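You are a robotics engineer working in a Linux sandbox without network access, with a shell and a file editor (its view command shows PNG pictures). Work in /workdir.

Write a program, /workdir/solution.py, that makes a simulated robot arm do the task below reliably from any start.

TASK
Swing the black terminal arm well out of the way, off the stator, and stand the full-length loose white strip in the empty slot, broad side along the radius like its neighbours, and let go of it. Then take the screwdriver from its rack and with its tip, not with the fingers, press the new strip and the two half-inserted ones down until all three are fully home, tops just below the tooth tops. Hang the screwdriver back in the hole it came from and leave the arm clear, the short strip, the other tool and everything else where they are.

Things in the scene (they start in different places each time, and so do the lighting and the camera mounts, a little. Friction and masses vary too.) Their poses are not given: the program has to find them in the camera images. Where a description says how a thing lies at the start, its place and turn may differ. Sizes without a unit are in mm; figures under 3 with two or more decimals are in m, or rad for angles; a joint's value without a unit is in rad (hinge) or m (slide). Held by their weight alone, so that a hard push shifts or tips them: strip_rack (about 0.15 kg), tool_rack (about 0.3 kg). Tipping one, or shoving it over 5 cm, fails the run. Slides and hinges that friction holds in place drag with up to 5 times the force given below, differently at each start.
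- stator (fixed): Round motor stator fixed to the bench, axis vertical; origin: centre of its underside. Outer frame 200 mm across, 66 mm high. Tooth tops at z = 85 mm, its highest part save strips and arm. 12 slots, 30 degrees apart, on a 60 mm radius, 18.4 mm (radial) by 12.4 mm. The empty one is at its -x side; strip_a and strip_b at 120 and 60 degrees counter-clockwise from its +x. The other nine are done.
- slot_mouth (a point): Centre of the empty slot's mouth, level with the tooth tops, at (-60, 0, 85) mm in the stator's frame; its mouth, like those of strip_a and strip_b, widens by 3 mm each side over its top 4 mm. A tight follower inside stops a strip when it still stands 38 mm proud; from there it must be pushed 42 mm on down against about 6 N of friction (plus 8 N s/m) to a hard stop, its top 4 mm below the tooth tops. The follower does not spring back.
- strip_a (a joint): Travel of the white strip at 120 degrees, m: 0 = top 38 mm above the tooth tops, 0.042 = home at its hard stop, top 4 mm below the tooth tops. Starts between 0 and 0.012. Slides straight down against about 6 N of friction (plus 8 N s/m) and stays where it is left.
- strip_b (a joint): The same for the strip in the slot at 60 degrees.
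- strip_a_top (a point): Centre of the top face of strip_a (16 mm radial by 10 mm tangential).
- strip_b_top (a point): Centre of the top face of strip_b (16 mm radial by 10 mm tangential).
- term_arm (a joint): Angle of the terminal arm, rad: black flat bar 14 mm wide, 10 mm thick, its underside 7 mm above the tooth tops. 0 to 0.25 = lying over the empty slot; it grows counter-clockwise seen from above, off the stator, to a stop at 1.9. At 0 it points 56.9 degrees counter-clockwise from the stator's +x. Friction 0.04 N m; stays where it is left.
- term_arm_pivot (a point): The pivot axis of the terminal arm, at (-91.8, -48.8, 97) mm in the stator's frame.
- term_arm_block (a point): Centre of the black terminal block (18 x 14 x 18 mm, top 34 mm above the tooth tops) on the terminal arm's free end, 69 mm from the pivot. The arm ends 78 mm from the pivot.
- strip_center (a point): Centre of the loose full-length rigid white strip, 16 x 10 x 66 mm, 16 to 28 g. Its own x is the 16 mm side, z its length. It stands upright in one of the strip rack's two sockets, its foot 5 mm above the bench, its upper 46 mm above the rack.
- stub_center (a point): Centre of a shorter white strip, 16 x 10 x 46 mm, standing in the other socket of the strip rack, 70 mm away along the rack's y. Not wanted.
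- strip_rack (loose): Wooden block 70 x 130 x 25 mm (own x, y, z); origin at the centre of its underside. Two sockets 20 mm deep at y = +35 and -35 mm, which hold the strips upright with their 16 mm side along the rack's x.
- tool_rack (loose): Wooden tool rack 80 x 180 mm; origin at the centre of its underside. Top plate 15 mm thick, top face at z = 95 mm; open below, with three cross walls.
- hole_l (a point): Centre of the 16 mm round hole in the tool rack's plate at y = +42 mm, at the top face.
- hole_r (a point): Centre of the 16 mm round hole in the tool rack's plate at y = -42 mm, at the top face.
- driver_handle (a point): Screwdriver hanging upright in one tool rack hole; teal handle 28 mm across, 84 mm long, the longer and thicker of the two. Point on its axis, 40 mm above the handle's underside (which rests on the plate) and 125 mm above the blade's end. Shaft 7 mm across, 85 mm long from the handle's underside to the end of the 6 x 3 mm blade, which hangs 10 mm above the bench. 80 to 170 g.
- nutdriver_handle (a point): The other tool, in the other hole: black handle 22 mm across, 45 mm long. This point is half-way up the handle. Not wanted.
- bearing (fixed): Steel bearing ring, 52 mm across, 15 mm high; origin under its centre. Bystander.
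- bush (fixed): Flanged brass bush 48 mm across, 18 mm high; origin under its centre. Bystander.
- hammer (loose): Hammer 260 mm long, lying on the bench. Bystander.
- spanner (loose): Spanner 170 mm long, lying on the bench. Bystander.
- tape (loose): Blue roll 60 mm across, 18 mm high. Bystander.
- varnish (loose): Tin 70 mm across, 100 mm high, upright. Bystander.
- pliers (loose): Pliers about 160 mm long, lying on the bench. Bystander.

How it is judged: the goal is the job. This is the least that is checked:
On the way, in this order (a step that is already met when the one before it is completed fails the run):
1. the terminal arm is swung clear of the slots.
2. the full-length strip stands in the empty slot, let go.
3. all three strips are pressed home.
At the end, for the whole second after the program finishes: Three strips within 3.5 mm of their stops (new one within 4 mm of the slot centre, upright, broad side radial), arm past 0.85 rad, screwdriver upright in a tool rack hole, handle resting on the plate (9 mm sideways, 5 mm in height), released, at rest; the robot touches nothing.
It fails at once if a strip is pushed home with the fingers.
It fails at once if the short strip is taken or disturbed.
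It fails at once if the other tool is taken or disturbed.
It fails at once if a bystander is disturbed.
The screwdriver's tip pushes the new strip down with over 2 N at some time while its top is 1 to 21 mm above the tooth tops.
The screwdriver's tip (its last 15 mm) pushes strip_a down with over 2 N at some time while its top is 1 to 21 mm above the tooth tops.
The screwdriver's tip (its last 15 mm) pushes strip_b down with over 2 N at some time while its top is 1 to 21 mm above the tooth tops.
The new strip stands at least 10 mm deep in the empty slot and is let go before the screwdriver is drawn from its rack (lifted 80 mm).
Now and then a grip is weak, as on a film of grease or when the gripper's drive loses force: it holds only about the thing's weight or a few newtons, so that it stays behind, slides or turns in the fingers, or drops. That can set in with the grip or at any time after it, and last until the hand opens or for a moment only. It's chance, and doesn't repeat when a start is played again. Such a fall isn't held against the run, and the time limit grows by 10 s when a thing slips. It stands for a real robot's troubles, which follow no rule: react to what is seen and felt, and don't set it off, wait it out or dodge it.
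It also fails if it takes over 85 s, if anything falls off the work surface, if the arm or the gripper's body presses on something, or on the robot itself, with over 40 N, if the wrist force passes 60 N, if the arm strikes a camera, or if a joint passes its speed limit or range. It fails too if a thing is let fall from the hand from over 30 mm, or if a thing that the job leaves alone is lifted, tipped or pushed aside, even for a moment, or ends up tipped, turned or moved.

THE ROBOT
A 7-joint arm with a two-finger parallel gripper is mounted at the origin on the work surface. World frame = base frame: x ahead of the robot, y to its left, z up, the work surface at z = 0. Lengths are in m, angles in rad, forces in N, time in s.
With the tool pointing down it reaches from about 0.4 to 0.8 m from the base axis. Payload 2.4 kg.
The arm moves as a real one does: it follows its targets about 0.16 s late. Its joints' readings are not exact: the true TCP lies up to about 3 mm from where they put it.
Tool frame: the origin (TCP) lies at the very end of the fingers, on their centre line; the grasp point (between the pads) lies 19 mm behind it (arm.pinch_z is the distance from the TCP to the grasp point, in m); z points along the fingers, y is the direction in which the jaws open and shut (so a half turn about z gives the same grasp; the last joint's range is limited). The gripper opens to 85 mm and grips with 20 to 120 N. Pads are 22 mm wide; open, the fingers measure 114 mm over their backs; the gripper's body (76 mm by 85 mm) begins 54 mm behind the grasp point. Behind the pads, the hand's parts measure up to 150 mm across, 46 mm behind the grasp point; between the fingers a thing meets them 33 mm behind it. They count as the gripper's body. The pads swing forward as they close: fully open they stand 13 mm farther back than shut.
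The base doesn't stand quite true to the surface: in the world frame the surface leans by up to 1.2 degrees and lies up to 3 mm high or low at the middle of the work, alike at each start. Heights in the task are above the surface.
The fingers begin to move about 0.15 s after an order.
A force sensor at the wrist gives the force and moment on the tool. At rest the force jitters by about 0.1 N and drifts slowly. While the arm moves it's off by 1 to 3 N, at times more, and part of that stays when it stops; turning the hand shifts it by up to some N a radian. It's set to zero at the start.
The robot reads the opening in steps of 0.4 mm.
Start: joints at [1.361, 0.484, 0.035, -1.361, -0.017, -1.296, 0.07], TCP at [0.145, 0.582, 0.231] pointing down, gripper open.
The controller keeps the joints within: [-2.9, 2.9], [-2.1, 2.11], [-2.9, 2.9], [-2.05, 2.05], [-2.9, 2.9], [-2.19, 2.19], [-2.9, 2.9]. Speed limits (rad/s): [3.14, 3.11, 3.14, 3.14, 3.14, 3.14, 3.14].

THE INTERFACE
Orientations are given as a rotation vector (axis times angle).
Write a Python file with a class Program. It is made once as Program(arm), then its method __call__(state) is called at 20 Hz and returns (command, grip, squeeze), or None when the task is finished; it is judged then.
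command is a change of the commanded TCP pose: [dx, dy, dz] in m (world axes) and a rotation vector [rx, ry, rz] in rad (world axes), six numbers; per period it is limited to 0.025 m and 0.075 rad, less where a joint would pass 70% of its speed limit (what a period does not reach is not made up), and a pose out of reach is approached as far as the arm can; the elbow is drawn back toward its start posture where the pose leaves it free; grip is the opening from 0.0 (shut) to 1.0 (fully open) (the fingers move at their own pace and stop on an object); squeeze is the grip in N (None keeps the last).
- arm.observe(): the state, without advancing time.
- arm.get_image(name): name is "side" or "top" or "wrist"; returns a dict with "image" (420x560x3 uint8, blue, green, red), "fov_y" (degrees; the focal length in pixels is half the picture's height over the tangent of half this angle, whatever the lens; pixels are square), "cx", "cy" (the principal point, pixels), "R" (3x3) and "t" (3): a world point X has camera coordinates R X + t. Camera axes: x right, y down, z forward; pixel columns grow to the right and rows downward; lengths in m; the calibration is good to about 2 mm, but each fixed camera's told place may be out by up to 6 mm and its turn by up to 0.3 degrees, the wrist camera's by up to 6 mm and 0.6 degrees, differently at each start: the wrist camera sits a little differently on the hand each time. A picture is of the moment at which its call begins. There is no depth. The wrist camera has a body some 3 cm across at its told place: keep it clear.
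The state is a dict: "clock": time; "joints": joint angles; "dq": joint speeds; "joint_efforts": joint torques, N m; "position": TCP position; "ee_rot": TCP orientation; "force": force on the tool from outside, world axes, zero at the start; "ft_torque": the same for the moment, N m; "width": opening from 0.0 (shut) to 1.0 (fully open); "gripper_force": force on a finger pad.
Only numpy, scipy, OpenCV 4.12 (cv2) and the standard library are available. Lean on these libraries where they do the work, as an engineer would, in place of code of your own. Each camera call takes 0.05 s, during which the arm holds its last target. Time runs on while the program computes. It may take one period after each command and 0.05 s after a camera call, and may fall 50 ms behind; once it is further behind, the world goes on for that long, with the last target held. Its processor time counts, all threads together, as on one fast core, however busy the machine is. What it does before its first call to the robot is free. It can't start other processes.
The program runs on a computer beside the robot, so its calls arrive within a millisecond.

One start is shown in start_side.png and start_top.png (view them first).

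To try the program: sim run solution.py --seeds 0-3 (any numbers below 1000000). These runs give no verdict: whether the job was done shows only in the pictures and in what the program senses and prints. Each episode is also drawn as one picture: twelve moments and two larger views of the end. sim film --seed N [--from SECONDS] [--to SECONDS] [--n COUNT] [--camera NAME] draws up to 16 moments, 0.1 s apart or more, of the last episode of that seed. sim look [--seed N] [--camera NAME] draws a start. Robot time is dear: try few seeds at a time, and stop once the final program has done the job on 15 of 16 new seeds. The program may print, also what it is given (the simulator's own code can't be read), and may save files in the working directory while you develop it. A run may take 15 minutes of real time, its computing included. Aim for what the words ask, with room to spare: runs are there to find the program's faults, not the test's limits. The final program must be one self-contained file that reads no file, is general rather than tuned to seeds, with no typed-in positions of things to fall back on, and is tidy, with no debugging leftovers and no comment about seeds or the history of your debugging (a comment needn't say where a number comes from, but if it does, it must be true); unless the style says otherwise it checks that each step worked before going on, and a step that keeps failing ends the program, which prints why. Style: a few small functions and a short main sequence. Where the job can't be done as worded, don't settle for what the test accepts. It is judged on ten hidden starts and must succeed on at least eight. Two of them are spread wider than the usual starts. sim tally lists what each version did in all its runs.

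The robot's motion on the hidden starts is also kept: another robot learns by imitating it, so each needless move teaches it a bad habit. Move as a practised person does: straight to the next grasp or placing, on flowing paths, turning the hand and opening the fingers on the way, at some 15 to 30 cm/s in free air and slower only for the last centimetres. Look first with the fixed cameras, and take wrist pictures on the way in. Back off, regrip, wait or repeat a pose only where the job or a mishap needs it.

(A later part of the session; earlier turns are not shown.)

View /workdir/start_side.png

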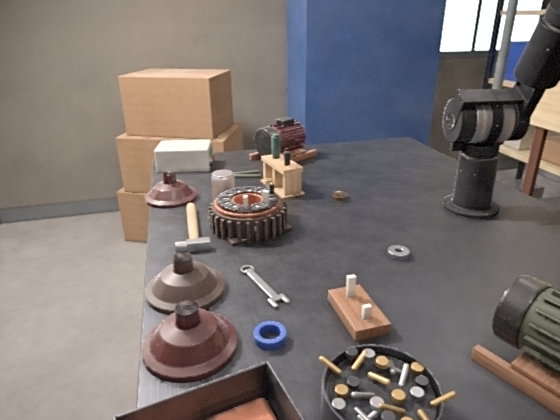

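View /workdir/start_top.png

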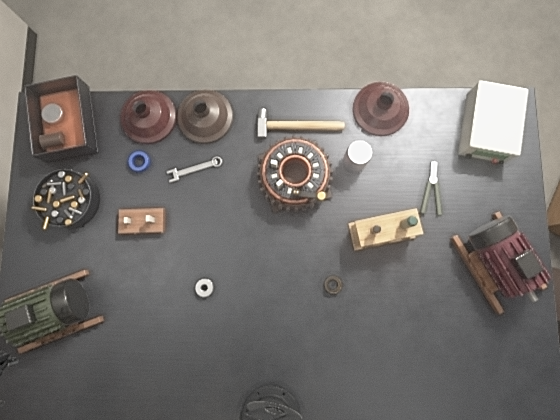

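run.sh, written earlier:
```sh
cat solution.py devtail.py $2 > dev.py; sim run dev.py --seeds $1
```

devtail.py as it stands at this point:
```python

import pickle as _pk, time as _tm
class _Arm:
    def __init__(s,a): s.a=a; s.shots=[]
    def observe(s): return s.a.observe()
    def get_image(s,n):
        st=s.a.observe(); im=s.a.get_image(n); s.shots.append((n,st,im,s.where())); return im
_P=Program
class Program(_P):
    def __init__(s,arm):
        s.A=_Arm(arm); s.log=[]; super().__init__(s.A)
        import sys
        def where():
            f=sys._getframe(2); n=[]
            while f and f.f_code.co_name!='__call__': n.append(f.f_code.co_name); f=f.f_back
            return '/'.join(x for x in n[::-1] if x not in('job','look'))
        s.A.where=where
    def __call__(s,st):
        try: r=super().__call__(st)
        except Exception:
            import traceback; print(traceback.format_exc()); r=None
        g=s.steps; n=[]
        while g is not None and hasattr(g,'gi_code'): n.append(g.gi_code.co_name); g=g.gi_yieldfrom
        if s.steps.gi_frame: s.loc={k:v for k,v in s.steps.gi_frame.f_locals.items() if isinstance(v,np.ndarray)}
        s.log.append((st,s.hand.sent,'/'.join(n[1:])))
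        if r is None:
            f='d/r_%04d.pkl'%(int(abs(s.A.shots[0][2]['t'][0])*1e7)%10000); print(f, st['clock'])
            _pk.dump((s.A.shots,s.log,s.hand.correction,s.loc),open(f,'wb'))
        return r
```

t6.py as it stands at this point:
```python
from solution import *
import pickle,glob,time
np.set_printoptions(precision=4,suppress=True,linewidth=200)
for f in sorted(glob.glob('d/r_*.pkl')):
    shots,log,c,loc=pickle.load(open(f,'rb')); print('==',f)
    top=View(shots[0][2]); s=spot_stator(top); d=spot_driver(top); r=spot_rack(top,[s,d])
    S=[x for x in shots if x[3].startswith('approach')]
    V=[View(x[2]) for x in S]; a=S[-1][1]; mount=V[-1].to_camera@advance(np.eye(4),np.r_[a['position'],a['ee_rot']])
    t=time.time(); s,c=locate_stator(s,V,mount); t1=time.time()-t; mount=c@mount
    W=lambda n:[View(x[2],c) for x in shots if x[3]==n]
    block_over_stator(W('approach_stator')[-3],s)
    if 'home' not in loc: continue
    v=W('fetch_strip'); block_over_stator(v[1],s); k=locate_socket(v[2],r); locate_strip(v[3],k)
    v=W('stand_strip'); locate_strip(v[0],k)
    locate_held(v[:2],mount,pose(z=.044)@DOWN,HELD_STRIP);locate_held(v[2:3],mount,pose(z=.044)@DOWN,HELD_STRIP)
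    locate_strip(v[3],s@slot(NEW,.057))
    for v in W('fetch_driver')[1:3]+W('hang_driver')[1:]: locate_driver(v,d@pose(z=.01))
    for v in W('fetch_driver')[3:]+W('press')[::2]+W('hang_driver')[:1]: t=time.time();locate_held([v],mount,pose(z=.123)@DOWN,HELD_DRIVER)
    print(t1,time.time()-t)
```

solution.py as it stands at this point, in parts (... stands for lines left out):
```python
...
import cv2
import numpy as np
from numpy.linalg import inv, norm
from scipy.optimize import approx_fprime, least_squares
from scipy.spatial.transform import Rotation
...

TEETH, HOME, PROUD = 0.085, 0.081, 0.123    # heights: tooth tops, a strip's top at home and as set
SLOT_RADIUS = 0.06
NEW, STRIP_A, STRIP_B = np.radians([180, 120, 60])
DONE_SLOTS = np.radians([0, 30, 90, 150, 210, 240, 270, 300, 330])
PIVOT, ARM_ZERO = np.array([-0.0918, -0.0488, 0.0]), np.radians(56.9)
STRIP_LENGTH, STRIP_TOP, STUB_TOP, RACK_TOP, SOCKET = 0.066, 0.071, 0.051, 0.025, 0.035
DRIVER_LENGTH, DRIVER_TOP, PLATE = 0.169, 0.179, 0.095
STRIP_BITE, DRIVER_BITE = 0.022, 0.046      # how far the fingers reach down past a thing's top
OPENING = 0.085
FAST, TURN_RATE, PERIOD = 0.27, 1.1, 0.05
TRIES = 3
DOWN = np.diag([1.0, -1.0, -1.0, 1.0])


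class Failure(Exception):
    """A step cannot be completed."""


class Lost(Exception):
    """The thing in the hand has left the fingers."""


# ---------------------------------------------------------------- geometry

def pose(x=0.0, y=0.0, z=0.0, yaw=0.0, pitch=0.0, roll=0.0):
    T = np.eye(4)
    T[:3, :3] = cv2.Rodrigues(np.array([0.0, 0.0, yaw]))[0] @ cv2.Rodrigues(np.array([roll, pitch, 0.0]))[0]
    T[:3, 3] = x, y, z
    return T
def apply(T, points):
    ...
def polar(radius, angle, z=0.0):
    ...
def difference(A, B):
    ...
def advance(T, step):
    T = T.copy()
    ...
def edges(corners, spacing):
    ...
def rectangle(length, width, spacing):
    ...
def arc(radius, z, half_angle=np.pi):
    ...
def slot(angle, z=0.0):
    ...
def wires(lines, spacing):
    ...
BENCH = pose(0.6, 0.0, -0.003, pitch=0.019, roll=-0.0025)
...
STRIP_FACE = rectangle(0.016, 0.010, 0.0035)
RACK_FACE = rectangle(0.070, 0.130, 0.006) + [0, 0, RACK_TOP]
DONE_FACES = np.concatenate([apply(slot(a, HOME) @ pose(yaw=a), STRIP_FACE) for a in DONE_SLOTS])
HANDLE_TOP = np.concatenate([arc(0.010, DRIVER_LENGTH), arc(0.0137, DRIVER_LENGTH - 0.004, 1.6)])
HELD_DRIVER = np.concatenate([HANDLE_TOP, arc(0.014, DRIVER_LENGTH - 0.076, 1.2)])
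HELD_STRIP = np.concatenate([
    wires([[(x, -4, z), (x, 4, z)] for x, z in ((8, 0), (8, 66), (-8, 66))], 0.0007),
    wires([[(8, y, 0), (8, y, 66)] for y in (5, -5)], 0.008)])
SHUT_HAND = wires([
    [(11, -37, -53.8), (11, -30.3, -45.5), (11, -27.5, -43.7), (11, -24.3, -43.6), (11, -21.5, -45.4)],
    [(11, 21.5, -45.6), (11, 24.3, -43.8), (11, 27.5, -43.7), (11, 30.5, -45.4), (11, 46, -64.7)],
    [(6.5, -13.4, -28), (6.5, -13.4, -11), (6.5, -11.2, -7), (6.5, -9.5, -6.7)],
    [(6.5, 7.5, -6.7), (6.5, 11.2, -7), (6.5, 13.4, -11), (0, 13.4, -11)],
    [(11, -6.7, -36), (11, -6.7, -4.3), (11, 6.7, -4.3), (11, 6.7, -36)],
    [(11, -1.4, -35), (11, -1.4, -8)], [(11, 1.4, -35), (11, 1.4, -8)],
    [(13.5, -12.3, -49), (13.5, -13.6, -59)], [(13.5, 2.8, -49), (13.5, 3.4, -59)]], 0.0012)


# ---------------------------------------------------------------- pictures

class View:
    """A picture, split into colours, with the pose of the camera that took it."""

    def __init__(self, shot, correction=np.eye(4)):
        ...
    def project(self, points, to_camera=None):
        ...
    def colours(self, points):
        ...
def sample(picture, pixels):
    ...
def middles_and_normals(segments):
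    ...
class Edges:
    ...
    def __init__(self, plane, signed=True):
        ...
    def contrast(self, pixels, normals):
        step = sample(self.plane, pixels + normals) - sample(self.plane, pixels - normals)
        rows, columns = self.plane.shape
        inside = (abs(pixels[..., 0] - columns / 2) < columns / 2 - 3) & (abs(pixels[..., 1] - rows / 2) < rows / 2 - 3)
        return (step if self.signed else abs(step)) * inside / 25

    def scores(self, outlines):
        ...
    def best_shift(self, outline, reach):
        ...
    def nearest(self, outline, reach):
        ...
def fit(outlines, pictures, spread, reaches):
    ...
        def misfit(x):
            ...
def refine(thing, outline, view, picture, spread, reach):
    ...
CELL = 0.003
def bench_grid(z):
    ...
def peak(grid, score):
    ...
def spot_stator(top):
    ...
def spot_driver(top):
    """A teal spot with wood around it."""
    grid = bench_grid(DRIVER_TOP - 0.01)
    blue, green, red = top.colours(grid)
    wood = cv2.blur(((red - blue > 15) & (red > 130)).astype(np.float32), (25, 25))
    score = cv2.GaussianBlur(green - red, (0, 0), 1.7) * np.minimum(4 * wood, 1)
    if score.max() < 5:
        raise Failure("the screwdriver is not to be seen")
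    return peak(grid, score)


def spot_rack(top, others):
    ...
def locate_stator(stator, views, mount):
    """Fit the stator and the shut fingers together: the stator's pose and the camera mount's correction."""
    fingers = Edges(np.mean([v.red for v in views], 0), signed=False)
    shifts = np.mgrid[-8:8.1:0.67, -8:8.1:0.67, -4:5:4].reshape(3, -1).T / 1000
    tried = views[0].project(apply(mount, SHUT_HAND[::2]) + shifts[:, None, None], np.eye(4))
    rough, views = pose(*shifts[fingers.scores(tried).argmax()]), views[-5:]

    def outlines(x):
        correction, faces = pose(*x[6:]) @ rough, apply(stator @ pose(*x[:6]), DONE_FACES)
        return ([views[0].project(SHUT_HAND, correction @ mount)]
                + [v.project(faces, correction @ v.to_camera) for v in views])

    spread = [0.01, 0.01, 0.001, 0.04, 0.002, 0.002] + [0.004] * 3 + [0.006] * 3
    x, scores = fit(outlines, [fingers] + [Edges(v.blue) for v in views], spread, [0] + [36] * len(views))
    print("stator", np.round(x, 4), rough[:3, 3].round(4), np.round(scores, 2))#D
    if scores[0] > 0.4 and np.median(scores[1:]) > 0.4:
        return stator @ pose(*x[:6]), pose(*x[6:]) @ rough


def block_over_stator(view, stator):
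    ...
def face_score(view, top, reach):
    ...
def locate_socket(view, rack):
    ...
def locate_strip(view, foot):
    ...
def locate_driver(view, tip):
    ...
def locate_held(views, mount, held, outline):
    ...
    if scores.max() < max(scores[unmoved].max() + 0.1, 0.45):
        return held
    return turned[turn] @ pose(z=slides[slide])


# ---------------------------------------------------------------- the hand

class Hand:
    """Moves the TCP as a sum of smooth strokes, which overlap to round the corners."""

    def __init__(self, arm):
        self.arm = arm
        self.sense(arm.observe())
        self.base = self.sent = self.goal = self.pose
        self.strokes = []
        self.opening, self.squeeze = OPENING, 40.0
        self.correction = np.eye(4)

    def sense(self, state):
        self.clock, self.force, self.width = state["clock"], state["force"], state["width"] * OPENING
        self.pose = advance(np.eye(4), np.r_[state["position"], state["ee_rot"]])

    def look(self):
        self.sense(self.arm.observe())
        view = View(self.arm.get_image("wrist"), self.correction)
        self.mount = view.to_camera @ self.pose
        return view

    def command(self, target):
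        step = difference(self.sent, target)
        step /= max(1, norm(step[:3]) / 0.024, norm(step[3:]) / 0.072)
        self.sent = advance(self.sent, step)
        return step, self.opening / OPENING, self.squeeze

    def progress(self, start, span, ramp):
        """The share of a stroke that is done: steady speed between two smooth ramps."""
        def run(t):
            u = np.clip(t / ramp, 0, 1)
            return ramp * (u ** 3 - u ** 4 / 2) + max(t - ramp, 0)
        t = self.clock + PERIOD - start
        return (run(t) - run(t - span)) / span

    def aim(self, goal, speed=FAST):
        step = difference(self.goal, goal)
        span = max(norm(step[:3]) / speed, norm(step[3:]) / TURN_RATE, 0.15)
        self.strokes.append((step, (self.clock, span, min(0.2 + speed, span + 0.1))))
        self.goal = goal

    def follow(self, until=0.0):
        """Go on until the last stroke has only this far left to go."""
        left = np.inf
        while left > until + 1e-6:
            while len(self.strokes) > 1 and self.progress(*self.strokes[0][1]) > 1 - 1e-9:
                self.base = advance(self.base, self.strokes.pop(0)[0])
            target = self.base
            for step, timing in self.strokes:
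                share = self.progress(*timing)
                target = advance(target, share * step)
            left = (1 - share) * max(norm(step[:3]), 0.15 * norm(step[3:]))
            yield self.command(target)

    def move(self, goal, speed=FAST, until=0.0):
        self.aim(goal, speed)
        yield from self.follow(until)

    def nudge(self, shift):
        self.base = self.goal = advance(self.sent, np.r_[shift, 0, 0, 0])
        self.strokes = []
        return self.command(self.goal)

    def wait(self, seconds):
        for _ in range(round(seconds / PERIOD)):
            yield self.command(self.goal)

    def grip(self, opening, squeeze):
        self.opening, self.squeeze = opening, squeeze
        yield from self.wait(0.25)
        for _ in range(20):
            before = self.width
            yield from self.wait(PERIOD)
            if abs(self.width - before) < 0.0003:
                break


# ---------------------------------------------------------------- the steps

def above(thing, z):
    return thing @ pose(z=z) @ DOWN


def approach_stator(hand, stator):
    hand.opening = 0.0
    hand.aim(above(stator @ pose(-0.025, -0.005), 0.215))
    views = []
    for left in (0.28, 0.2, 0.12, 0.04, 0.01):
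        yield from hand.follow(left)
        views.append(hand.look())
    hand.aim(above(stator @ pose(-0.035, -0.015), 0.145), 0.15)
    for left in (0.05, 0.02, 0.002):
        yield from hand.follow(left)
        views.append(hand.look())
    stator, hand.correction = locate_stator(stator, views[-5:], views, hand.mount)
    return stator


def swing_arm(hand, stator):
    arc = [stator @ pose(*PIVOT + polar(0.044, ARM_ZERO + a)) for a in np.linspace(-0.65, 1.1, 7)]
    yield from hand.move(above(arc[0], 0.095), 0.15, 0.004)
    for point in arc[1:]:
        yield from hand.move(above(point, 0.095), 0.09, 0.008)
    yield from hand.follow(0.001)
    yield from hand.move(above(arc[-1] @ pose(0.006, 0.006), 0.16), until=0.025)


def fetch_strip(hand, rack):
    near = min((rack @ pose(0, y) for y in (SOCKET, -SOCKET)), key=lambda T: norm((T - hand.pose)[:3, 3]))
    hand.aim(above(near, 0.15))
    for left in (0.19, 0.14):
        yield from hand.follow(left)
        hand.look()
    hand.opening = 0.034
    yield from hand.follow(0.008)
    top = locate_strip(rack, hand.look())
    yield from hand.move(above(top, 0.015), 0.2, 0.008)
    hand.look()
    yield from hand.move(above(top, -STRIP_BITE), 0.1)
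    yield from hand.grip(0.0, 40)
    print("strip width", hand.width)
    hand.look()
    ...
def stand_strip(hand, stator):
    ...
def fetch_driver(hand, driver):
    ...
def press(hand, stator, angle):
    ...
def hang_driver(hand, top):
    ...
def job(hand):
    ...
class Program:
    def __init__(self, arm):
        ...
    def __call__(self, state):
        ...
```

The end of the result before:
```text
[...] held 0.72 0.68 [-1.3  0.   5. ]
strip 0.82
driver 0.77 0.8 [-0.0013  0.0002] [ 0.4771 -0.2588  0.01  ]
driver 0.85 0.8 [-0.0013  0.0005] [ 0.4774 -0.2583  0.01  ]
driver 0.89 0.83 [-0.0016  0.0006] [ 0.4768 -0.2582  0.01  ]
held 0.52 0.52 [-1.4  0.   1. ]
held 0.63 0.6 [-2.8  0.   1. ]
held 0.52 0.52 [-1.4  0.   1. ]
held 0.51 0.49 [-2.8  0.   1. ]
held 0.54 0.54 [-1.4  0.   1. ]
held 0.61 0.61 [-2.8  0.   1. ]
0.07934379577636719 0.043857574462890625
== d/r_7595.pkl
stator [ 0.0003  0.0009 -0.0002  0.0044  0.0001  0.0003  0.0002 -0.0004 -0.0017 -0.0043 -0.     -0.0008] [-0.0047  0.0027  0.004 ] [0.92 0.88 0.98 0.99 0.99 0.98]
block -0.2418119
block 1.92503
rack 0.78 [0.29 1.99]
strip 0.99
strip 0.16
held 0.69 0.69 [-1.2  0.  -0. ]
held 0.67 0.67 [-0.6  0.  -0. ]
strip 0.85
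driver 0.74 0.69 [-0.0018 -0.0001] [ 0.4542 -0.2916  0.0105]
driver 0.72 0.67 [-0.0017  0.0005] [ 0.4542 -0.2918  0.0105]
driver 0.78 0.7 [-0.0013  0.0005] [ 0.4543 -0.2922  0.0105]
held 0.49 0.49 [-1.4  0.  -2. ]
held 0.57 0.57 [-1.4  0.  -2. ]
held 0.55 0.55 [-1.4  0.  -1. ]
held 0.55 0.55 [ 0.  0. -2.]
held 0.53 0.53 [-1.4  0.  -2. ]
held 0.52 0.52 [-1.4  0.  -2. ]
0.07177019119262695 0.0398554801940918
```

```bash
cd /workdir; python3 - <<'E'
s=open('solution.py').read()
s=s.replace('''        return (step if self.signed else abs(step)) * inside / 25''','''        if not self.signed:
            step = abs(cv2.blur(step, (5, 1)))      # neighbouring segments must agree, as noise does not
        return step * inside / 25''')
s=s.replace("apply(mount, SHUT_HAND[::2])","apply(mount, SHUT_HAND)")
s=s.replace('''    unmoved = ''','''    scores -= 2 * norm(ends - held[:3, 3], axis=1)
    unmoved = ''')
open('solution.py','w').write(s)
E
OMP_NUM_THREADS=1 python3 t6.py | grep -E '==|held|stator|driver' | cut -c1-170 | awk '/held/{printf "%s | ",$0;next}{print}'
cat > t7.py <<'E'
from solution import *
import pickle,glob
ims=[]
for f in sorted(glob.glob('d/r_*.pkl')):
    shots,log,c,loc=pickle.load(open(f,'rb'))
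    s=spot_stator(View(shots[0][2]))
    S=[x for x in shots if x[3].startswith('approach')]
    V=[View(x[2]) for x in S]; a=S[-1][1]; mount=V[-1].to_camera@advance(np.eye(4),np.r_[a['position'],a['ee_rot']])
    s,c=locate_stator(s,V,mount); v=View(S[-2][2],c)
    P=apply(s,PIVOT+polar(np.arange(.05,.09,.0002),ARM_ZERO+np.arange(-.2,1.2,.003)[:,None],.12))
    im=cv2.remap(S[-2][2]['image'],v.project(P).astype('f4'),None,1); im[::5,::50]=(0,255,0); ims.append(im)
cv2.imwrite('d/z.png',np.hstack(ims))
E
python3 t7.py >/dev/null
```

View /workdir/d/z.png

```text
== d/r_1068.pkl
stator [-0.0091 -0.0019  0.0007  0.0136 -0.0001  0.0004 -0.0005 -0.0005 -0.0027  0.0049  0.0108  0.0012] [-0.0006  0.0047  0.004 ] [0.78 0.7  0.99 0.98 0.98 0.98]
held 0.63 0.59 [-4.2  0.  10.9] | held 0.66 0.66 [-1.2  0.   2. ] | driver 0.88 0.64 [-0.0014 -0.0004] [ 0.5406 -0.2882  0.0089]
driver 0.86 0.69 [-0.0017  0.0003] [ 0.5404 -0.2877  0.0089]
driver 0.91 0.69 [-0.0015  0.0002] [ 0.5403 -0.2866  0.0089]
held 0.47 0.47 [ 0.  0. -1.] | held 0.56 0.56 [ 0.  0. -1.] | held 0.43 0.43 [ 0.  0. -1.] | held 0.47 0.47 [ 0.  0. -1.] | held 0.48 0.48 [ 0.  0. -1.] | held 0.55 0.55 [ 0.  0. -1.] | == d/r_1162.pkl
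stator [-0.0055 -0.0056 -0.0004  0.0118  0.0004 -0.0001 -0.001   0.0015  0.0006  0.0022  0.0068  0.0094] [ 0.0021  0.     -0.004 ] [0.87 0.53 0.83 0.98 1.   0.99]
held 0.6 0.6 [-0.6  0.  -1. ] | held 0.71 0.71 [-0.6  0.  -0. ] | driver 0.48 0.62 [-0.0012  0.0013] [0.5707 0.2561 0.0069]
driver 0.63 0.74 [-0.001   0.0003] [0.571  0.2555 0.0069]
driver 0.62 0.75 [-0.0009  0.0007] [0.5711 0.256  0.0069]
held 0.47 0.47 [1.4 0.  1. ] | held 0.55 0.55 [1.4 0.  1. ] | held 0.67 0.67 [0. 0. 1.] | held 0.66 0.66 [0. 0. 1.] | held 0.68 0.68 [-1.4  0.   1. ] | held 0.53 0.53 [0. 0. 1.] | == d/r_1241.pkl
stator [ 0.0027  0.0009  0.     -0.0056  0.0002  0.0003 -0.0005 -0.0008 -0.0011 -0.0053  0.0028 -0.0021] [-0.0006 -0.002   0.004 ] [0.86 0.64 0.84 0.99 0.99 0.95]
held 0.78 0.78 [-0.6  0.   2. ] | held 0.83 0.83 [-0.6  0.   2. ] | driver 0.56 0.82 [-0.0008 -0.0002] [ 0.4199 -0.2569  0.0111]
driver 0.71 0.79 [-0.0007  0.    ] [ 0.4199 -0.2575  0.0111]
driver 0.72 0.83 [-0.0006  0.0001] [ 0.4199 -0.2562  0.0111]
held 0.59 0.58 [ 0.  0. -3.] | held 0.67 0.63 [ 0.  0. -3.] | held 0.49 0.42 [-1.3  0.  -3. ] | held 0.52 0.51 [-1.3  0.  -3. ] | held 0.53 0.47 [-1.3  0.  -3. ] | held 0.65 0.65 [ 0.  0. -3.] | == d/r_1409.pkl
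stator [-0.0048  0.0023 -0.0006 -0.0075  0.0007  0.0003  0.0005 -0.0009 -0.0045 -0.0036 -0.0018 -0.0028] [-0.0006  0.0007  0.    ] [0.83 0.71 0.95 0.94 0.95 0.97]
== d/r_2231.pkl
stator [-0.0019  0.0041 -0.0001  0.0159  0.0003  0.0002 -0.0002 -0.0004 -0.0016 -0.0021  0.0003 -0.0013] [ 0.0014  0.0014 -0.004 ] [0.89 0.54 0.79 0.99 0.99 0.99]
held 0.64 0.64 [ 0.  0. -0.] | held 0.82 0.82 [-1.2  0.   2. ] | driver 0.88 0.89 [-0.0007  0.    ] [ 0.5598 -0.3007  0.0085]
driver 0.84 0.85 [-0.0011  0.0002] [ 0.5598 -0.3012  0.0085]
driver 0.86 0.85 [-0.0009  0.0002] [ 0.5601 -0.3008  0.0085]
held 0.48 0.4 [ 4.1  0.  -2.1] | held 0.57 0.56 [ 4.   0.  -3.1] | held 0.36 0.32 [-15.8   0.    5.1] | held 0.37 0.37 [1.4 0.  2. ] | held 0.42 0.38 [0. 0. 4.] | held 0.66 0.66 [1.4 0.  1. ] | == d/r_3112.pkl
stator [-0.0004 -0.0005 -0.0002  0.0014  0.0003  0.0008 -0.0001  0.0004  0.0001  0.0061  0.0026  0.0026] [ 0.0007 -0.0047  0.    ] [0.88 0.67 0.81 1.   1.   0.96]
held 0.7 0.7 [-0.6  0.   1. ] | held 0.72 0.72 [ 0.  0. -4.] | driver 0.86 0.78 [-0.0011  0.0006] [0.6104 0.3322 0.006 ]
driver 0.87 0.89 [-0.0014  0.0002] [0.6104 0.3323 0.006 ]
driver 0.89 0.89 [-0.0013  0.0003] [0.6103 0.3337 0.006 ]
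held 0.5 0.48 [ 2.7  0.  -1. ] | held 0.57 0.57 [ 2.7  0.  -1. ] | held 0.45 0.43 [ 2.7  0.  -1. ] | held 0.53 0.53 [ 1.4  0.  -2. ] | held 0.55 0.54 [ 2.7  0.  -1. ] | held 0.58 0.58 [ 0.  0. -2.] | == d/r_5036.pkl
stator [-0.0013  0.003  -0.0002  0.0101  0.0008  0.0004 -0.0007 -0.0005 -0.0027 -0.0057  0.0057 -0.0027] [-0.0026  0.0007  0.    ] [0.85 0.62 0.77 0.99 0.98 0.99]
== d/r_7178.pkl
stator [-0.004   0.0042 -0.0003  0.0152  0.0003 -0.0001 -0.0004 -0.0005 -0.0026  0.0047  0.0096 -0.0003] [-0.0033  0.0021  0.    ] [0.84 0.6  0.79 0.99 0.99 0.99]
held 0.71 0.59 [-1.3  0.   5. ] | held 0.7 0.63 [-1.3  0.   5. ] | driver 0.77 0.75 [-0.0013  0.0003] [ 0.4771 -0.2588  0.01  ]
driver 0.86 0.78 [-0.0014  0.0006] [ 0.4773 -0.2583  0.01  ]
driver 0.89 0.78 [-0.0015  0.0005] [ 0.4769 -0.2584  0.01  ]
held 0.43 0.43 [-1.4  0.   1. ] | held 0.55 0.52 [-2.8  0.  -0. ] | held 0.5 0.45 [-2.8  0.   2. ] | held 0.45 0.43 [-2.8  0.   1. ] | held 0.47 0.47 [0. 0. 1.] | held 0.56 0.52 [-2.8  0.  -0. ] | == d/r_7595.pkl
stator [ 0.0003  0.0009 -0.0002  0.0044  0.0001  0.0002  0.0003 -0.0003 -0.0016 -0.0044 -0.0004 -0.0008] [-0.0047  0.0027  0.004 ] [0.9  0.88 0.98 0.99 0.99 0.98]
held 0.63 0.63 [ 0.  0. -3.] | held 0.66 0.66 [-1.2  0.   1. ] | driver 0.74 0.74 [-0.0017  0.    ] [ 0.4544 -0.2915  0.0105]
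driver 0.72 0.73 [-0.0018  0.0006] [ 0.4541 -0.2918  0.0105]
driver 0.78 0.73 [-0.0014  0.0005] [ 0.4542 -0.2923  0.0105]
held 0.44 0.44 [-1.4  0.  -2. ] | held 0.52 0.52 [-1.4  0.  -2. ] | held 0.55 0.55 [-1.4  0.  -2. ] | held 0.54 0.54 [-1.4  0.  -2. ] | held 0.51 0.51 [-1.4  0.  -2. ] | held 0.5 0.5 [-1.4  0.  -2. ] |
```

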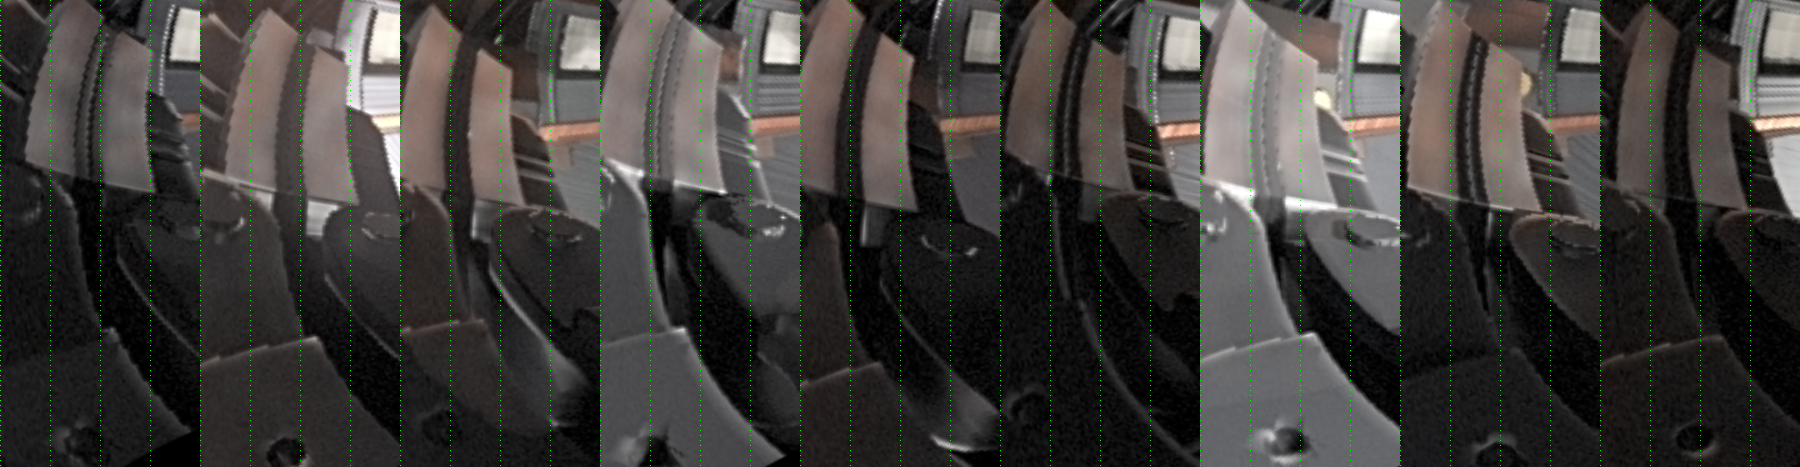

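```bash
cd /workdir; python3 - <<'E'
s=open('solution.py').read()
L='# ---------------------------------------------------------------- '
s=s[:s.index(L+'the hand')]+L+'''the hand

class Hand:
    """Moves the TCP as a sum of smooth strokes, which overlap to round the corners."""

    def __init__(self, arm):
        self.arm = arm
        self.sense(arm.observe())
        self.base = self.sent = self.goal = self.pose
        self.strokes = []
        self.opening, self.squeeze = OPENING, LIGHT
        self.correction, self.mount = np.eye(4), None       # of the wrist camera
        self.held = None                                    # pose in the hand of a held thing's lower end

    def sense(self, state):
        self.clock, self.force, self.pinch = state["clock"], state["force"], state["gripper_force"]
        self.pose = advance(np.eye(4), np.r_[state["position"], state["ee_rot"]])
        self.width = state["width"] * OPENING

    def look(self):
        self.sense(self.arm.observe())
        view = View(self.arm.get_image("wrist"), self.correction)
        self.mount = view.to_camera @ self.pose
        return view

    def placing(self, place, z=0.0):
        """The hand's pose that puts the held thing's end this high over a place."""
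        return place @ pose(z=z) @ inv(self.held)

    def end_over(self, place):
        """Where the held thing's end is, seen from a place."""
        return (inv(place) @ self.pose @ self.held)[:3, 3]

    def command(self, target):
        if self.held is not None and self.width < 0.004:
            self.held = None
            self.set_goal(self.sent)
            raise Lost
        step = difference(self.sent, target)
        step /= max(1, norm(step[:3]) / 0.024, norm(step[3:]) / 0.072)
        self.sent = advance(self.sent, step)
        return step, self.opening / OPENING, self.squeeze

    def set_goal(self, goal):
        self.base, self.goal, self.strokes = goal, goal, []

    def jump(self, goal):
        self.set_goal(goal)
        return self.command(goal)

    def aim(self, goal, speed=FAST):
        """Add a stroke: steady speed between two smooth ramps, as the shares done period by period."""
        step = difference(self.goal, goal)
        span = max(norm(step[:3]) / speed, norm(step[3:]) / TURN_RATE, 0.1)
        ramp = np.hanning(round(min(0.15 + speed, span + 0.1) / PERIOD) + 2)[1:-1]
        shares = np.cumsum(np.convolve(np.ones(round(span / PERIOD)), ramp))
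        self.strokes.append((step, list(shares / shares[-1])))
        self.goal = goal

    def follow(self, until=0.0, limit=25.0):
        """Go on until the last stroke has this far left to go; False if stopped by a force over the limit."""
        free = self.force
        while self.strokes:
            if norm(self.force - free) > limit:
                yield self.jump(self.pose)
                return False
            target = self.base
            for step, shares in self.strokes:
                share = shares.pop(0) if shares else 1.0
                target = advance(target, share * step)
            while self.strokes and not self.strokes[0][1]:
                self.base = advance(self.base, self.strokes.pop(0)[0])
            yield self.command(target)
            if (1 - share) * max(norm(step[:3]), 0.15 * norm(step[3:])) < until:
                break
        return True

    def move(self, goal, speed=FAST, until=0.0, limit=25.0):
        self.aim(goal, speed)
        return (yield from self.follow(until, limit))

    def travel(self, goal, speed=FAST, until=0.0, looks=()):
        """Move through free air, taking wrist pictures when the given distances are left."""
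        self.aim(goal, speed)
        views = []
        for left in (*looks, until):
            if not (yield from self.follow(left)):
                raise Failure("the hand ran into something")
            if len(views) < len(looks):
                views.append(self.look())
        return views

    def wait(self, seconds):
        yield from self.follow()
        for _ in range(round(seconds / PERIOD)):
            yield self.command(self.goal)

    def grip(self, opening):
        self.opening, self.squeeze, self.held = opening, LIGHT, None
        yield from self.wait(0.25)
        for _ in range(20):
            before = self.width
            yield from self.wait(PERIOD)
            if abs(self.width - before) < 0.0003 or abs(self.width - opening) < 0.001:
                break

    def sight(self, locate, near):
        """Locate a thing in passing; only if that fails, look again from rest."""
        for _ in range(TRIES):
            found = locate(self.look(), near)
            if found is not None:
                return found
            yield from self.wait(0.2)


'''+L+'''the steps

def above(place, z):
    """The hand pointing down, with its TCP this high over a place."""
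    return place @ pose(z=z) @ DOWN


def approach_stator(hand, stator):
    """Come in over the stator with the fingers shut, calibrating the wrist camera on the way."""
    hand.opening = 0.0
    views = yield from hand.travel(above(stator @ pose(-0.025, -0.005), 0.22), until=0.02,
                                   looks=(0.26, 0.18, 0.1, 0.035))
    for attempt in range(TRIES):
        views += yield from hand.travel(above(stator @ pose(-0.045 + 0.04 * attempt, -0.028), 0.14), 0.15,
                                        until=0.004, looks=(0.07, 0.045, 0.02, 0.008))
        found = locate_stator(stator, views, hand.mount)
        if found:
            stator, hand.correction = found
            return stator
    raise Failure("the wrist camera cannot make out the stator and the fingers")


def swing_arm(hand, stator):
    """Push the terminal arm round with the shut fingers, between its pivot and its block."""
    path = [stator @ pose(*PIVOT + polar(0.044, ARM_ZERO + a)) for a in np.linspace(-0.65, 1.1, 7)]
    for _ in range(TRIES):
        yield from hand.travel(above(path[0], TEETH + 0.007), 0.15, 0.004)
        for point in path[1:]:
            if not (yield from hand.move(above(point, TEETH + 0.007), 0.09, 0.006, limit=15)):
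                break
        yield from hand.follow(0.001)
        view, = yield from hand.travel(above(path[-1] @ pose(0.008, 0.012), 0.17), until=0.03, looks=[0.035])
        if not block_over_stator(view, stator):
            return
        yield from hand.travel(above(path[0], 0.14), until=0.004)
    raise Failure("the terminal arm does not swing clear")


def find_socket(hand, rack):
    """Come in over the nearer socket and see which one holds the long strip."""
    near = min((rack @ pose(0, y) for y in (SOCKET, -SOCKET)), key=lambda T: norm((T - hand.pose)[:3, 3]))
    hand.opening = STRIP_OPENING
    yield from hand.travel(above(near, 0.16), until=0.025)
    yield from hand.travel(above(near, 0.125), 0.15, until=0.025)
    socket = yield from hand.sight(locate_socket, rack)
    if socket is None:
        raise Failure("the wrist camera cannot tell the long strip from the short one")
    return socket


def take_strip(hand, socket):
    hand.opening = STRIP_OPENING
    yield from hand.travel(above(socket, STRIP_LENGTH + 0.02), 0.18, until=0.006)
    foot = yield from hand.sight(locate_strip, socket)
    if foot is None:
        raise Failure("the strip is no longer in its socket")
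    yield from hand.travel(above(foot, STRIP_LENGTH - STRIP_BITE), 0.1, until=0.001)
    yield from hand.grip(0.0)
    hand.held = pose(z=STRIP_LENGTH - STRIP_BITE) @ DOWN
    yield from hand.travel(hand.placing(foot, 0.135), until=0.06)


def stand_strip(hand, stator):
    """Stand the held strip on the follower in the empty slot and let go."""
    seat = stator @ slot(NEW, PROUD - STRIP_LENGTH)
    mouth = TEETH + STRIP_LENGTH - PROUD
    views = yield from hand.travel(hand.placing(seat, mouth + 0.06), until=0.02, looks=[0.03])
    for offset in (0.0, 0.003, -0.003):
        place = seat @ pose(offset)
        views += yield from hand.travel(hand.placing(place, mouth + 0.025), 0.15, 0.012, looks=[0.025])
        hand.held = locate_held(views[-2:], hand.mount, hand.held, HELD_STRIP)
        if (yield from hand.move(hand.placing(place, mouth + 0.006), 0.08, 0.002, limit=5)):
            yield from hand.move(hand.placing(place, 0.002), 0.04, limit=5)
        print("strip at", hand.end_over(seat).round(4), hand.force.round(1))#D
        if hand.end_over(seat)[2] < mouth - 0.01:
            break
    else:
        raise Failure("the strip does not go into the slot")
    yield from hand.grip(0.028)
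    yield from hand.travel(above(seat, 0.165), until=0.06)
    if (yield from hand.sight(locate_strip, seat)) is None:
        raise Lost


def take_driver(hand, hole):
    """Draw the screwdriver from the rack; returns where its tip hung."""
    hand.opening = DRIVER_OPENING
    yield from hand.travel(above(hole, DRIVER_LENGTH + 0.05), until=0.015)
    yield from hand.travel(above(hole, DRIVER_LENGTH + 0.022), 0.1, until=0.012)
    hole = yield from hand.sight(locate_driver, hole)
    if hole is None:
        raise Failure("the screwdriver is not in its rack")
    yield from hand.travel(above(hole, DRIVER_LENGTH), 0.12, until=0.01)
    yield from hand.travel(above(hole, DRIVER_LENGTH - DRIVER_BITE), 0.12, until=0.001)
    yield from hand.grip(0.0)
    hand.held = pose(z=DRIVER_LENGTH - DRIVER_BITE) @ DOWN
    yield from hand.travel(hand.placing(hole, 0.15), 0.22, until=0.14)
    hand.squeeze = FIRM
    yield from hand.follow(0.04)
    return hole


def grip_is_sound(hand):
    """Whether the screwdriver is held firmly, deep enough and straight enough to press with."""
    return (hand.pinch > FIRM / 2 and abs(hand.held[0, 3]) < 0.015
            and hand.held[2, 3] < DRIVER_LENGTH - DRIVER_BITE + 0.016)


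def push_to_stop(hand, home):
    """Push down with the tip; True if a strip was felt to slide and then to meet its hard stop."""
    free, heights, loads, speed = hand.force, [], [], 0.05
    for _ in range(200):
        tip, force = hand.end_over(home), (hand.force - free) @ home[:3, :3]
        heights.append(tip[2])
        loads.append(force[2])
        behind = np.array(heights) - tip[2]
        lately = np.array(loads)[(behind > 0.0015) & (behind < 0.007)]
        drag = np.median(lately) if len(lately) else 0.0
        slid = max(behind[np.array(loads) > 3], default=0.0)
        stiffer = drag > 3 and force[2] > drag + 4
        if (stiffer and tip[2] < 0.003) or force[2] > 35 or tip[2] < -0.014 or norm(force[:2]) > 12:
            break
        if stiffer and slid > 0.008 and speed > 0.012:      # met early: feel on slowly
            speed = 0.012
            yield hand.jump(advance(hand.sent, np.r_[difference(hand.sent, hand.pose)[:3], 0, 0, 0]))
        shift = np.r_[-0.12 * tip[:2], -PERIOD * np.clip(3.5 * tip[2], 0.012, speed)]
        yield hand.jump(advance(hand.sent, np.r_[home[:3, :3] @ shift, 0, 0, 0]))
    print("press", (tip * 1000).round(1), round(slid * 1000, 1), round(drag, 1), force.round(1))#D
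    return stiffer and (tip[2] < 0.003 or slid > 0.028)


def press_strip(hand, home):
    """Press one strip home; False if the screwdriver has to be gripped afresh."""
    clear = PROUD - HOME + 0.022
    for _ in range(2):
        views = yield from hand.travel(hand.placing(home, clear), until=0.008, looks=(0.14, 0.02))
        hand.held = locate_held(views, hand.mount, hand.held, HELD_DRIVER)
        if not grip_is_sound(hand):
            return False
        yield from hand.move(hand.placing(home, PROUD - HOME + 0.006), 0.08, limit=5)
        done = yield from push_to_stop(hand, home)
        yield from hand.move(hand.placing(home, clear), 0.2, until=0.025, limit=50)
        if done:
            return True
    return False


def hang_driver(hand, hole):
    """Thread the blade into its hole, set the handle on the plate and let go."""
    plate = PLATE - DRIVER_HANG
    views = yield from hand.travel(hand.placing(hole, 0.15), until=0.015, looks=[0.03])
    for offset in (0.0, 0.005, -0.005):
        place = hole @ pose(offset)
        views += yield from hand.travel(hand.placing(place, plate + 0.03), 0.15, 0.012, looks=[0.025])
        hand.held = locate_held(views[-2:], hand.mount, hand.held, HELD_DRIVER)
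        for target, z, speed in ((place, plate + 0.008, 0.1), (place, plate - 0.015, 0.05), (hole, 0.015, 0.15)):
            if not (yield from hand.move(hand.placing(target, z), speed, 0.003, limit=5)):
                break
        else:
            yield from hand.move(hand.placing(hole, 0.001), 0.05, limit=4)
        print("driver at", hand.end_over(hole).round(4), hand.force.round(1))#D
        if hand.end_over(hole)[2] < 0.04:
            break
    else:
        raise Failure("the screwdriver does not go into its hole")
    yield from hand.grip(DRIVER_OPENING)
    yield from hand.travel(above(hole, DRIVER_LENGTH + 0.06), until=0.002)
    if (yield from hand.sight(locate_driver, hole)) is None:
        raise Lost


def fit_strip(hand, stator, rack):
    socket = yield from find_socket(hand, rack)
    for _ in range(TRIES):
        try:
            yield from take_strip(hand, socket)
            return (yield from stand_strip(hand, stator))
        except Lost:
            print("The strip slipped out of the fingers.")
    raise Failure("the strip keeps slipping out of the fingers")


def press_strips(hand, stator, hole):
    homes = [stator @ slot(angle, HOME) for angle in (NEW, STRIP_A, STRIP_B)]
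    for _ in range(TRIES + 1):
        try:
            hole = yield from take_driver(hand, hole)
            while homes and (yield from press_strip(hand, homes[0])):
                homes.pop(0)
            yield from hang_driver(hand, hole)
            if not homes:
                return
            print("Gripping the screwdriver afresh.")
        except Lost:
            print("The screwdriver slipped out of the fingers.")
    raise Failure("the strips do not go home" if homes else "the screwdriver keeps slipping")


def job(hand):
    top = View(hand.arm.get_image("top"))
    stator, driver = spot_stator(top), spot_driver(top)
    rack = spot_rack(top, [stator, driver])
    stator = yield from approach_stator(hand, stator)
    yield from swing_arm(hand, stator)
    yield from fit_strip(hand, stator, rack)
    hole = driver @ pose(z=DRIVER_HANG, yaw=np.arctan2(stator[1, 0], stator[0, 0]))
    yield from press_strips(hand, stator, hole)


'''+s[s.index('class Program'):]
s=s.replace("DRIVER_LENGTH, DRIVER_TOP, PLATE = 0.169, 0.179, 0.095","DRIVER_LENGTH, DRIVER_HANG, PLATE = 0.169, 0.010, 0.095").replace("bench_grid(DRIVER_TOP - 0.01)","bench_grid(DRIVER_LENGTH)")
s=s.replace("OPENING = 0.085\n","OPENING, STRIP_OPENING, DRIVER_OPENING = 0.085, 0.034, 0.052\nLIGHT, FIRM = 40.0, 100.0                   # squeeze, N\n")
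s=s.replace("0.022, 0.046 ","0.024, 0.046 ")
open('solution.py','w').write(s)
d=open('devtail.py').read()
d=d.replace("        if r is None:\n","        if r is None or (norm(st['force'])>38 and not hasattr(s,'hit') and not setattr(s,'hit',1)):\n")
d=d.replace("print(f, st['clock'])","print(f, st['clock'],'WEAK',[(round(a['clock'],1),w.split('/')[1]) for a,T,w in s.log if a['gripper_force']<25 and 0.05<a['width']<.36 and 'grip' not in w and '/' in w and w.split('/')[1] in('stand_strip','press_strip','hang_driver','take_driver','take_strip') and abs(a['width']*85-28)>.25][::2])")
d=d.replace("('job','look')","('job','look','travel','fit_strip','press_strips','sight')")
open('devtail.py','w').write(d)
E
sed -i "s/W('approach_stator')\[-3\]/W('approach_stator')[3]/" t6.py; python3 t6.py | grep block | tr '\n' ' '
mkdir d/old; mv d/r_* d/old; (sh run.sh 3; sh run.sh 7 ; sh run.sh 11-14) | grep -v drawn
```

```text
block 12.476187 block -3.1905048 block 13.468149 block -1.3503606 block 33.434494 block 3.008714 block 34.036358 block 14.934721 block -4.4830227 block 16.581356 block -0.8174579 block 43.514874 block 17.564302 block -0.13191105 block 12.238131 block 1.9116586 seed 3: ran (30.58 s, 0.28 s of it while the program computed)
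  peaks (forces smoothed over 0.04 s; joint_speed as a share of its limit): {'wrist_N': 29.33, 'joint_speed': 0.25}
  printed:
    stator [-0.0048  0.0023 -0.0006 -0.0073  0.0008  0.0003  0.0004 -0.0002 -0.0005
     -0.0037 -0.0017 -0.0031] [-0.0006  0.     -0.004 ] [0.83 0.75 0.93 0.94 0.97 0.93]
    block -0.798152
    rack 0.87 [1.79 0.68]
    strip 0.97
    held 0.7 0.7 [ 0.  0. -1.]
    strip at [0.0001 0.0004 0.0055] [-0.2 -0.4 -0.3]
    strip 0.87
    driver 0.92 0.73 [-0.0015  0.0001] [0.6046 0.2713 0.0062]
    held 0.61 0.61 [0. 0. 2.]
    press [0.  0.  0.9] 40.6 5.9 [-0.4 -0.2 18.4]
    held 0.57 0.57 [0. 0. 2.]
    press [0.8 0.  1. ] 32.8 12.2 [-2.   1.1 27.4]
    held 0.65 0.65 [0. 0. 2.]
    press [ 1.  -0.1  1.1] 30.2 12.3 [-2.5  2.6 26.1]
    held 0.64 0.64 [0. 0. 2.]
    driver at [0.0004 0.0005 0.0055] [ 0.  -0.5 -1.9]
    driver 0.93 0.71 [-0.0015  0.0002] [0.6044 0.2716 0.0062]
    d/r_1409.pkl 29.2333 WEAK [(12.5, 'stand_strip')]
1 run
seed 7: ran (31.3 s, 0.25 s of it while the program computed)
  peaks (forces smoothed over 0.04 s; joint_speed as a share of its limit): {'wrist_N': 27.09, 'joint_speed': 0.25}
  printed:
    stator [-0.0011  0.0031 -0.0001  0.0101  0.0008  0.0005 -0.0013 -0.      0.0013
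     -0.0054  0.0059 -0.0042] [-0.002  0.    -0.004] [0.81 0.64 0.99 0.99 0.99 0.89]
    block -0.48595253
    rack 0.86 [1.87 0.71]
    strip 0.95
    held 0.81 0.71 [ 1.5  0.  -6. ]
    strip at [0.     0.0004 0.0055] [-0.1  0.3 -0.4]
    strip 0.81
    driver 0.95 0.63 [-0.0017  0.0003] [0.6262 0.2973 0.0058]
    held 0.6 0.55 [0. 0. 3.]
    press [-0.2  0.1  0.6] 40.8 6.7 [ 0.1  0.6 16. ]
    held 0.63 0.61 [0. 0. 3.]
    press [0.7 0.4 0.7] 35.6 12.1 [-0.7  2.1 23.5]
    held 0.58 0.56 [0. 0. 3.]
    press [0.7 0.2 0.7] 35.4 12.6 [-0.6  1.5 22.6]
    held 0.59 0.53 [0. 0. 3.]
    driver at [0.0003 0.0005 0.0055] [ 0.  -0.5 -1.3]
    driver 0.93 0.59 [-0.0019  0.0004] [0.6261 0.2976 0.0058]
    d/r_5036.pkl 29.95 WEAK [(12.9, 'stand_strip')]
1 run
seed 11: ran (31.47 s, 0.27 s of it while the program computed)
  peaks (forces smoothed over 0.04 s; joint_speed as a share of its limit): {'wrist_N': 26.27, 'joint_speed': 0.26}
  printed:
    stator [ 0.0058 -0.0022 -0.0007 -0.0332  0.0002  0.0008 -0.0023  0.0004  0.0017
      0.0001  0.0144 -0.0007] [0.0014 0.0034 0.    ] [0.93 0.79 0.99 0.98 0.97 0.94]
    block -1.8347356
    rack 0.83 [0.36 1.84]
    strip 0.97
    held 0.66 0.66 [ 1.1  0.  -0. ]
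    strip at [0.0005 0.0003 0.0056] [1.3 0.4 0.1]
    strip 0.97
    driver 0.9 0.89 [-0.0013  0.0003] [ 0.4413 -0.2127  0.0105]
    held 0.72 0.72 [0. 0. 2.]
    press [-0.  -0.1  0.8] 40.8 6.3 [ 0.7 -0.6 15.4]
    held 0.67 0.67 [0. 0. 2.]
    press [ 0.5 -0.7  0.9] 40.4 12.1 [-0.  -0.4 24.6]
    held 0.67 0.67 [0. 0. 2.]
    press [ 0.4 -1.3  0.9] 32.6 11.4 [-0.7  0.  21.6]
    held 0.72 0.72 [0. 0. 2.]
    driver at [0.0005 0.0001 0.0054] [-0.1  0.4 -1.4]
    driver 0.87 0.81 [-0.001   0.0001] [ 0.4407 -0.2123  0.0106]
    d/r_6943.pkl 30.1167 WEAK [(14.2, 'stand_strip')]
seed 12: ran (31.45 s, 0.25 s of it while the program computed)
  peaks (forces smoothed over 0.04 s; joint_speed as a share of its limit): {'wrist_N': 27.35, 'joint_speed': 0.36}
  printed:
    stator [-0.0005 -0.0012  0.0001  0.0171  0.0005  0.0011  0.0008  0.0001 -0.0012
      0.0072 -0.0023  0.0022] [-0.0013 -0.0006 -0.004 ] [0.82 0.6  0.99 0.98 0.94 0.88]
    block -2.1551232
    rack 0.9 [1.99 0.78]
    strip 0.88
    held 0.73 0.69 [0.6 0.  3. ]
    strip at [0.0001 0.0004 0.0058] [-0.6  0.7  5.5]
    strip 0.78
    driver 0.89 0.64 [-0.0017  0.0006] [0.5701 0.1905 0.0071]
    held 0.53 0.48 [0. 0. 4.]
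    press [-0.3 -0.2  0.4] 38.2 6.2 [-0.3  0.  10.8]
    held 0.61 0.58 [0. 0. 4.]
    press [0.7 0.6 0.2] 36.4 11.8 [-1.9  1.  24.6]
    held 0.56 0.51 [0. 0. 4.]
    press [ 1.  -0.4  0.2] 36.3 12.3 [-1.6  1.4 24.9]
    held 0.54 0.51 [0. 0. 4.]
    driver at [0.0002 0.0006 0.0055] [-0.1  0.3 -1.4]
    driver 0.86 0.63 [-0.0017  0.0005] [0.5699 0.1907 0.0071]
    d/r_7878.pkl 30.1 WEAK [(10.7, 'stand_strip'), (10.8, 'stand_strip')]
seed 13: ran (30.77 s, 0.23 s of it while the program computed)
  peaks (forces smoothed over 0.04 s; joint_speed as a share of its limit): {'wrist_N': 25.92, 'joint_speed': 0.27}
  printed:
    stator [-0.004  -0.0041 -0.0004  0.0147  0.0002  0.0002 -0.0003  0.0009 -0.0005
      0.0045  0.0061  0.0064] [ 0.0021  0.0007 -0.004 ] [0.87 0.62 1.   1.   0.99 0.96]
    block 13.567834
    rack 0.88 [1.88 0.66]
    strip 1.0
    held 0.63 0.62 [7.1 0.  1.6]
    strip at [-0.0002  0.0005  0.0055] [ 1.  -0.1 -0.2]
    strip 0.75
    driver 0.77 0.78 [-0.0013  0.0004] [0.613 0.282 0.006]
    held 0.53 0.53 [0. 0. 2.]
    press [ 0.2 -0.6  0.7] 40.7 6.3 [-0.7 -0.1 16.4]
    held 0.59 0.59 [0. 0. 2.]
    press [ 0.3 -0.5  1. ] 32.4 6.5 [-0.1  0.2 19.8]
    held 0.62 0.62 [1.4 0.  2. ]
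    press [ 1.1 -0.5  0.9] 36.1 12.4 [-1.6  1.  23.2]
    held 0.61 0.61 [0. 0. 2.]
    driver at [0.0002 0.0006 0.0055] [ 0.3 -0.1 -1.3]
    driver 0.7 0.84 [-0.0013  0.0004] [0.6129 0.2824 0.0061]
    d/r_8709.pkl 29.425 WEAK [(12.9, 'stand_strip')]
seed 14: ran (30.48 s, 0.28 s of it while the program computed)
  peaks (forces smoothed over 0.04 s; joint_speed as a share of its limit): {'wrist_N': 30.77, 'joint_speed': 0.31}
  printed:
    stator [-0.0026 -0.0034 -0.0014  0.0003  0.0006  0.0009 -0.0003  0.0005  0.0011
      0.0002 -0.0002  0.0034] [ 0.0014  0.0027 -0.004 ] [0.74 0.89 1.   1.   1.   0.96]
    block 0.56422776
    rack 0.71 [1.83 0.69]
    strip 0.89
    held 0.7 0.7 [-0.6  0.   1. ]
    strip at [0.0002 0.0003 0.0055] [-0.2  0.1 -0.4]
    strip 0.96
    driver 0.9 0.69 [-0.0016  0.0005] [0.5518 0.2639 0.0073]
    held 0.46 0.46 [0. 0. 3.]
    press [ 0.3 -0.4  1.4] 42.3 6.5 [-0.3  0.6 19.4]
    held 0.62 0.61 [0. 0. 3.]
    press [ 0.9 -0.6  1.6] 37.2 11.4 [-2.   0.8 27.6]
    held 0.59 0.58 [0. 0. 3.]
    press [ 0.7 -0.9  1.6] 35.2 12.1 [-1.   2.3 28.1]
    held 0.49 0.49 [0. 0. 3.]
    driver at [0.0006 0.0004 0.0055] [ 0.  -0.1 -1.3]
    driver 0.9 0.7 [-0.0016  0.0004] [0.5517 0.2642 0.0073]
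    d/r_8567.pkl 29.1333 WEAK [(9.4, 'take_strip'), (9.5, 'take_strip'), (9.6, 'take_strip'), (9.7, 'stand_strip'), (9.8, 'stand_strip'), (9.9, 'stand_strip'), (10.0, 'stand_strip'), (10.1, 'stand_strip'), (10.2, 'stand_strip'), (10.3, 'stand_strip'), (10.4, 'stand_strip'), (10.5, 'stand_strip'), (10.6, 'stand_strip'), (10.7, 'stand_strip'), (10.9, 'stand_strip'), (11.0, 'stand_strip'), (11.1, 'stand_strip'), (11.2, 'stand_strip'), (11.3, 'stand_strip'), (11.4, 'stand_strip'), (11.5, 'stand_strip'), (11.6, 'stand_strip'), (11.7, 'stand_strip'), (11.8, 'stand_strip'), (11.9, 'stand_strip'), (12.0, 'stand_strip'), (12.1, 'stand_strip'), (12.2, 'stand_strip'), (12.3, 'stand_strip'), (12.4, 'stand_strip')]
4 run
```

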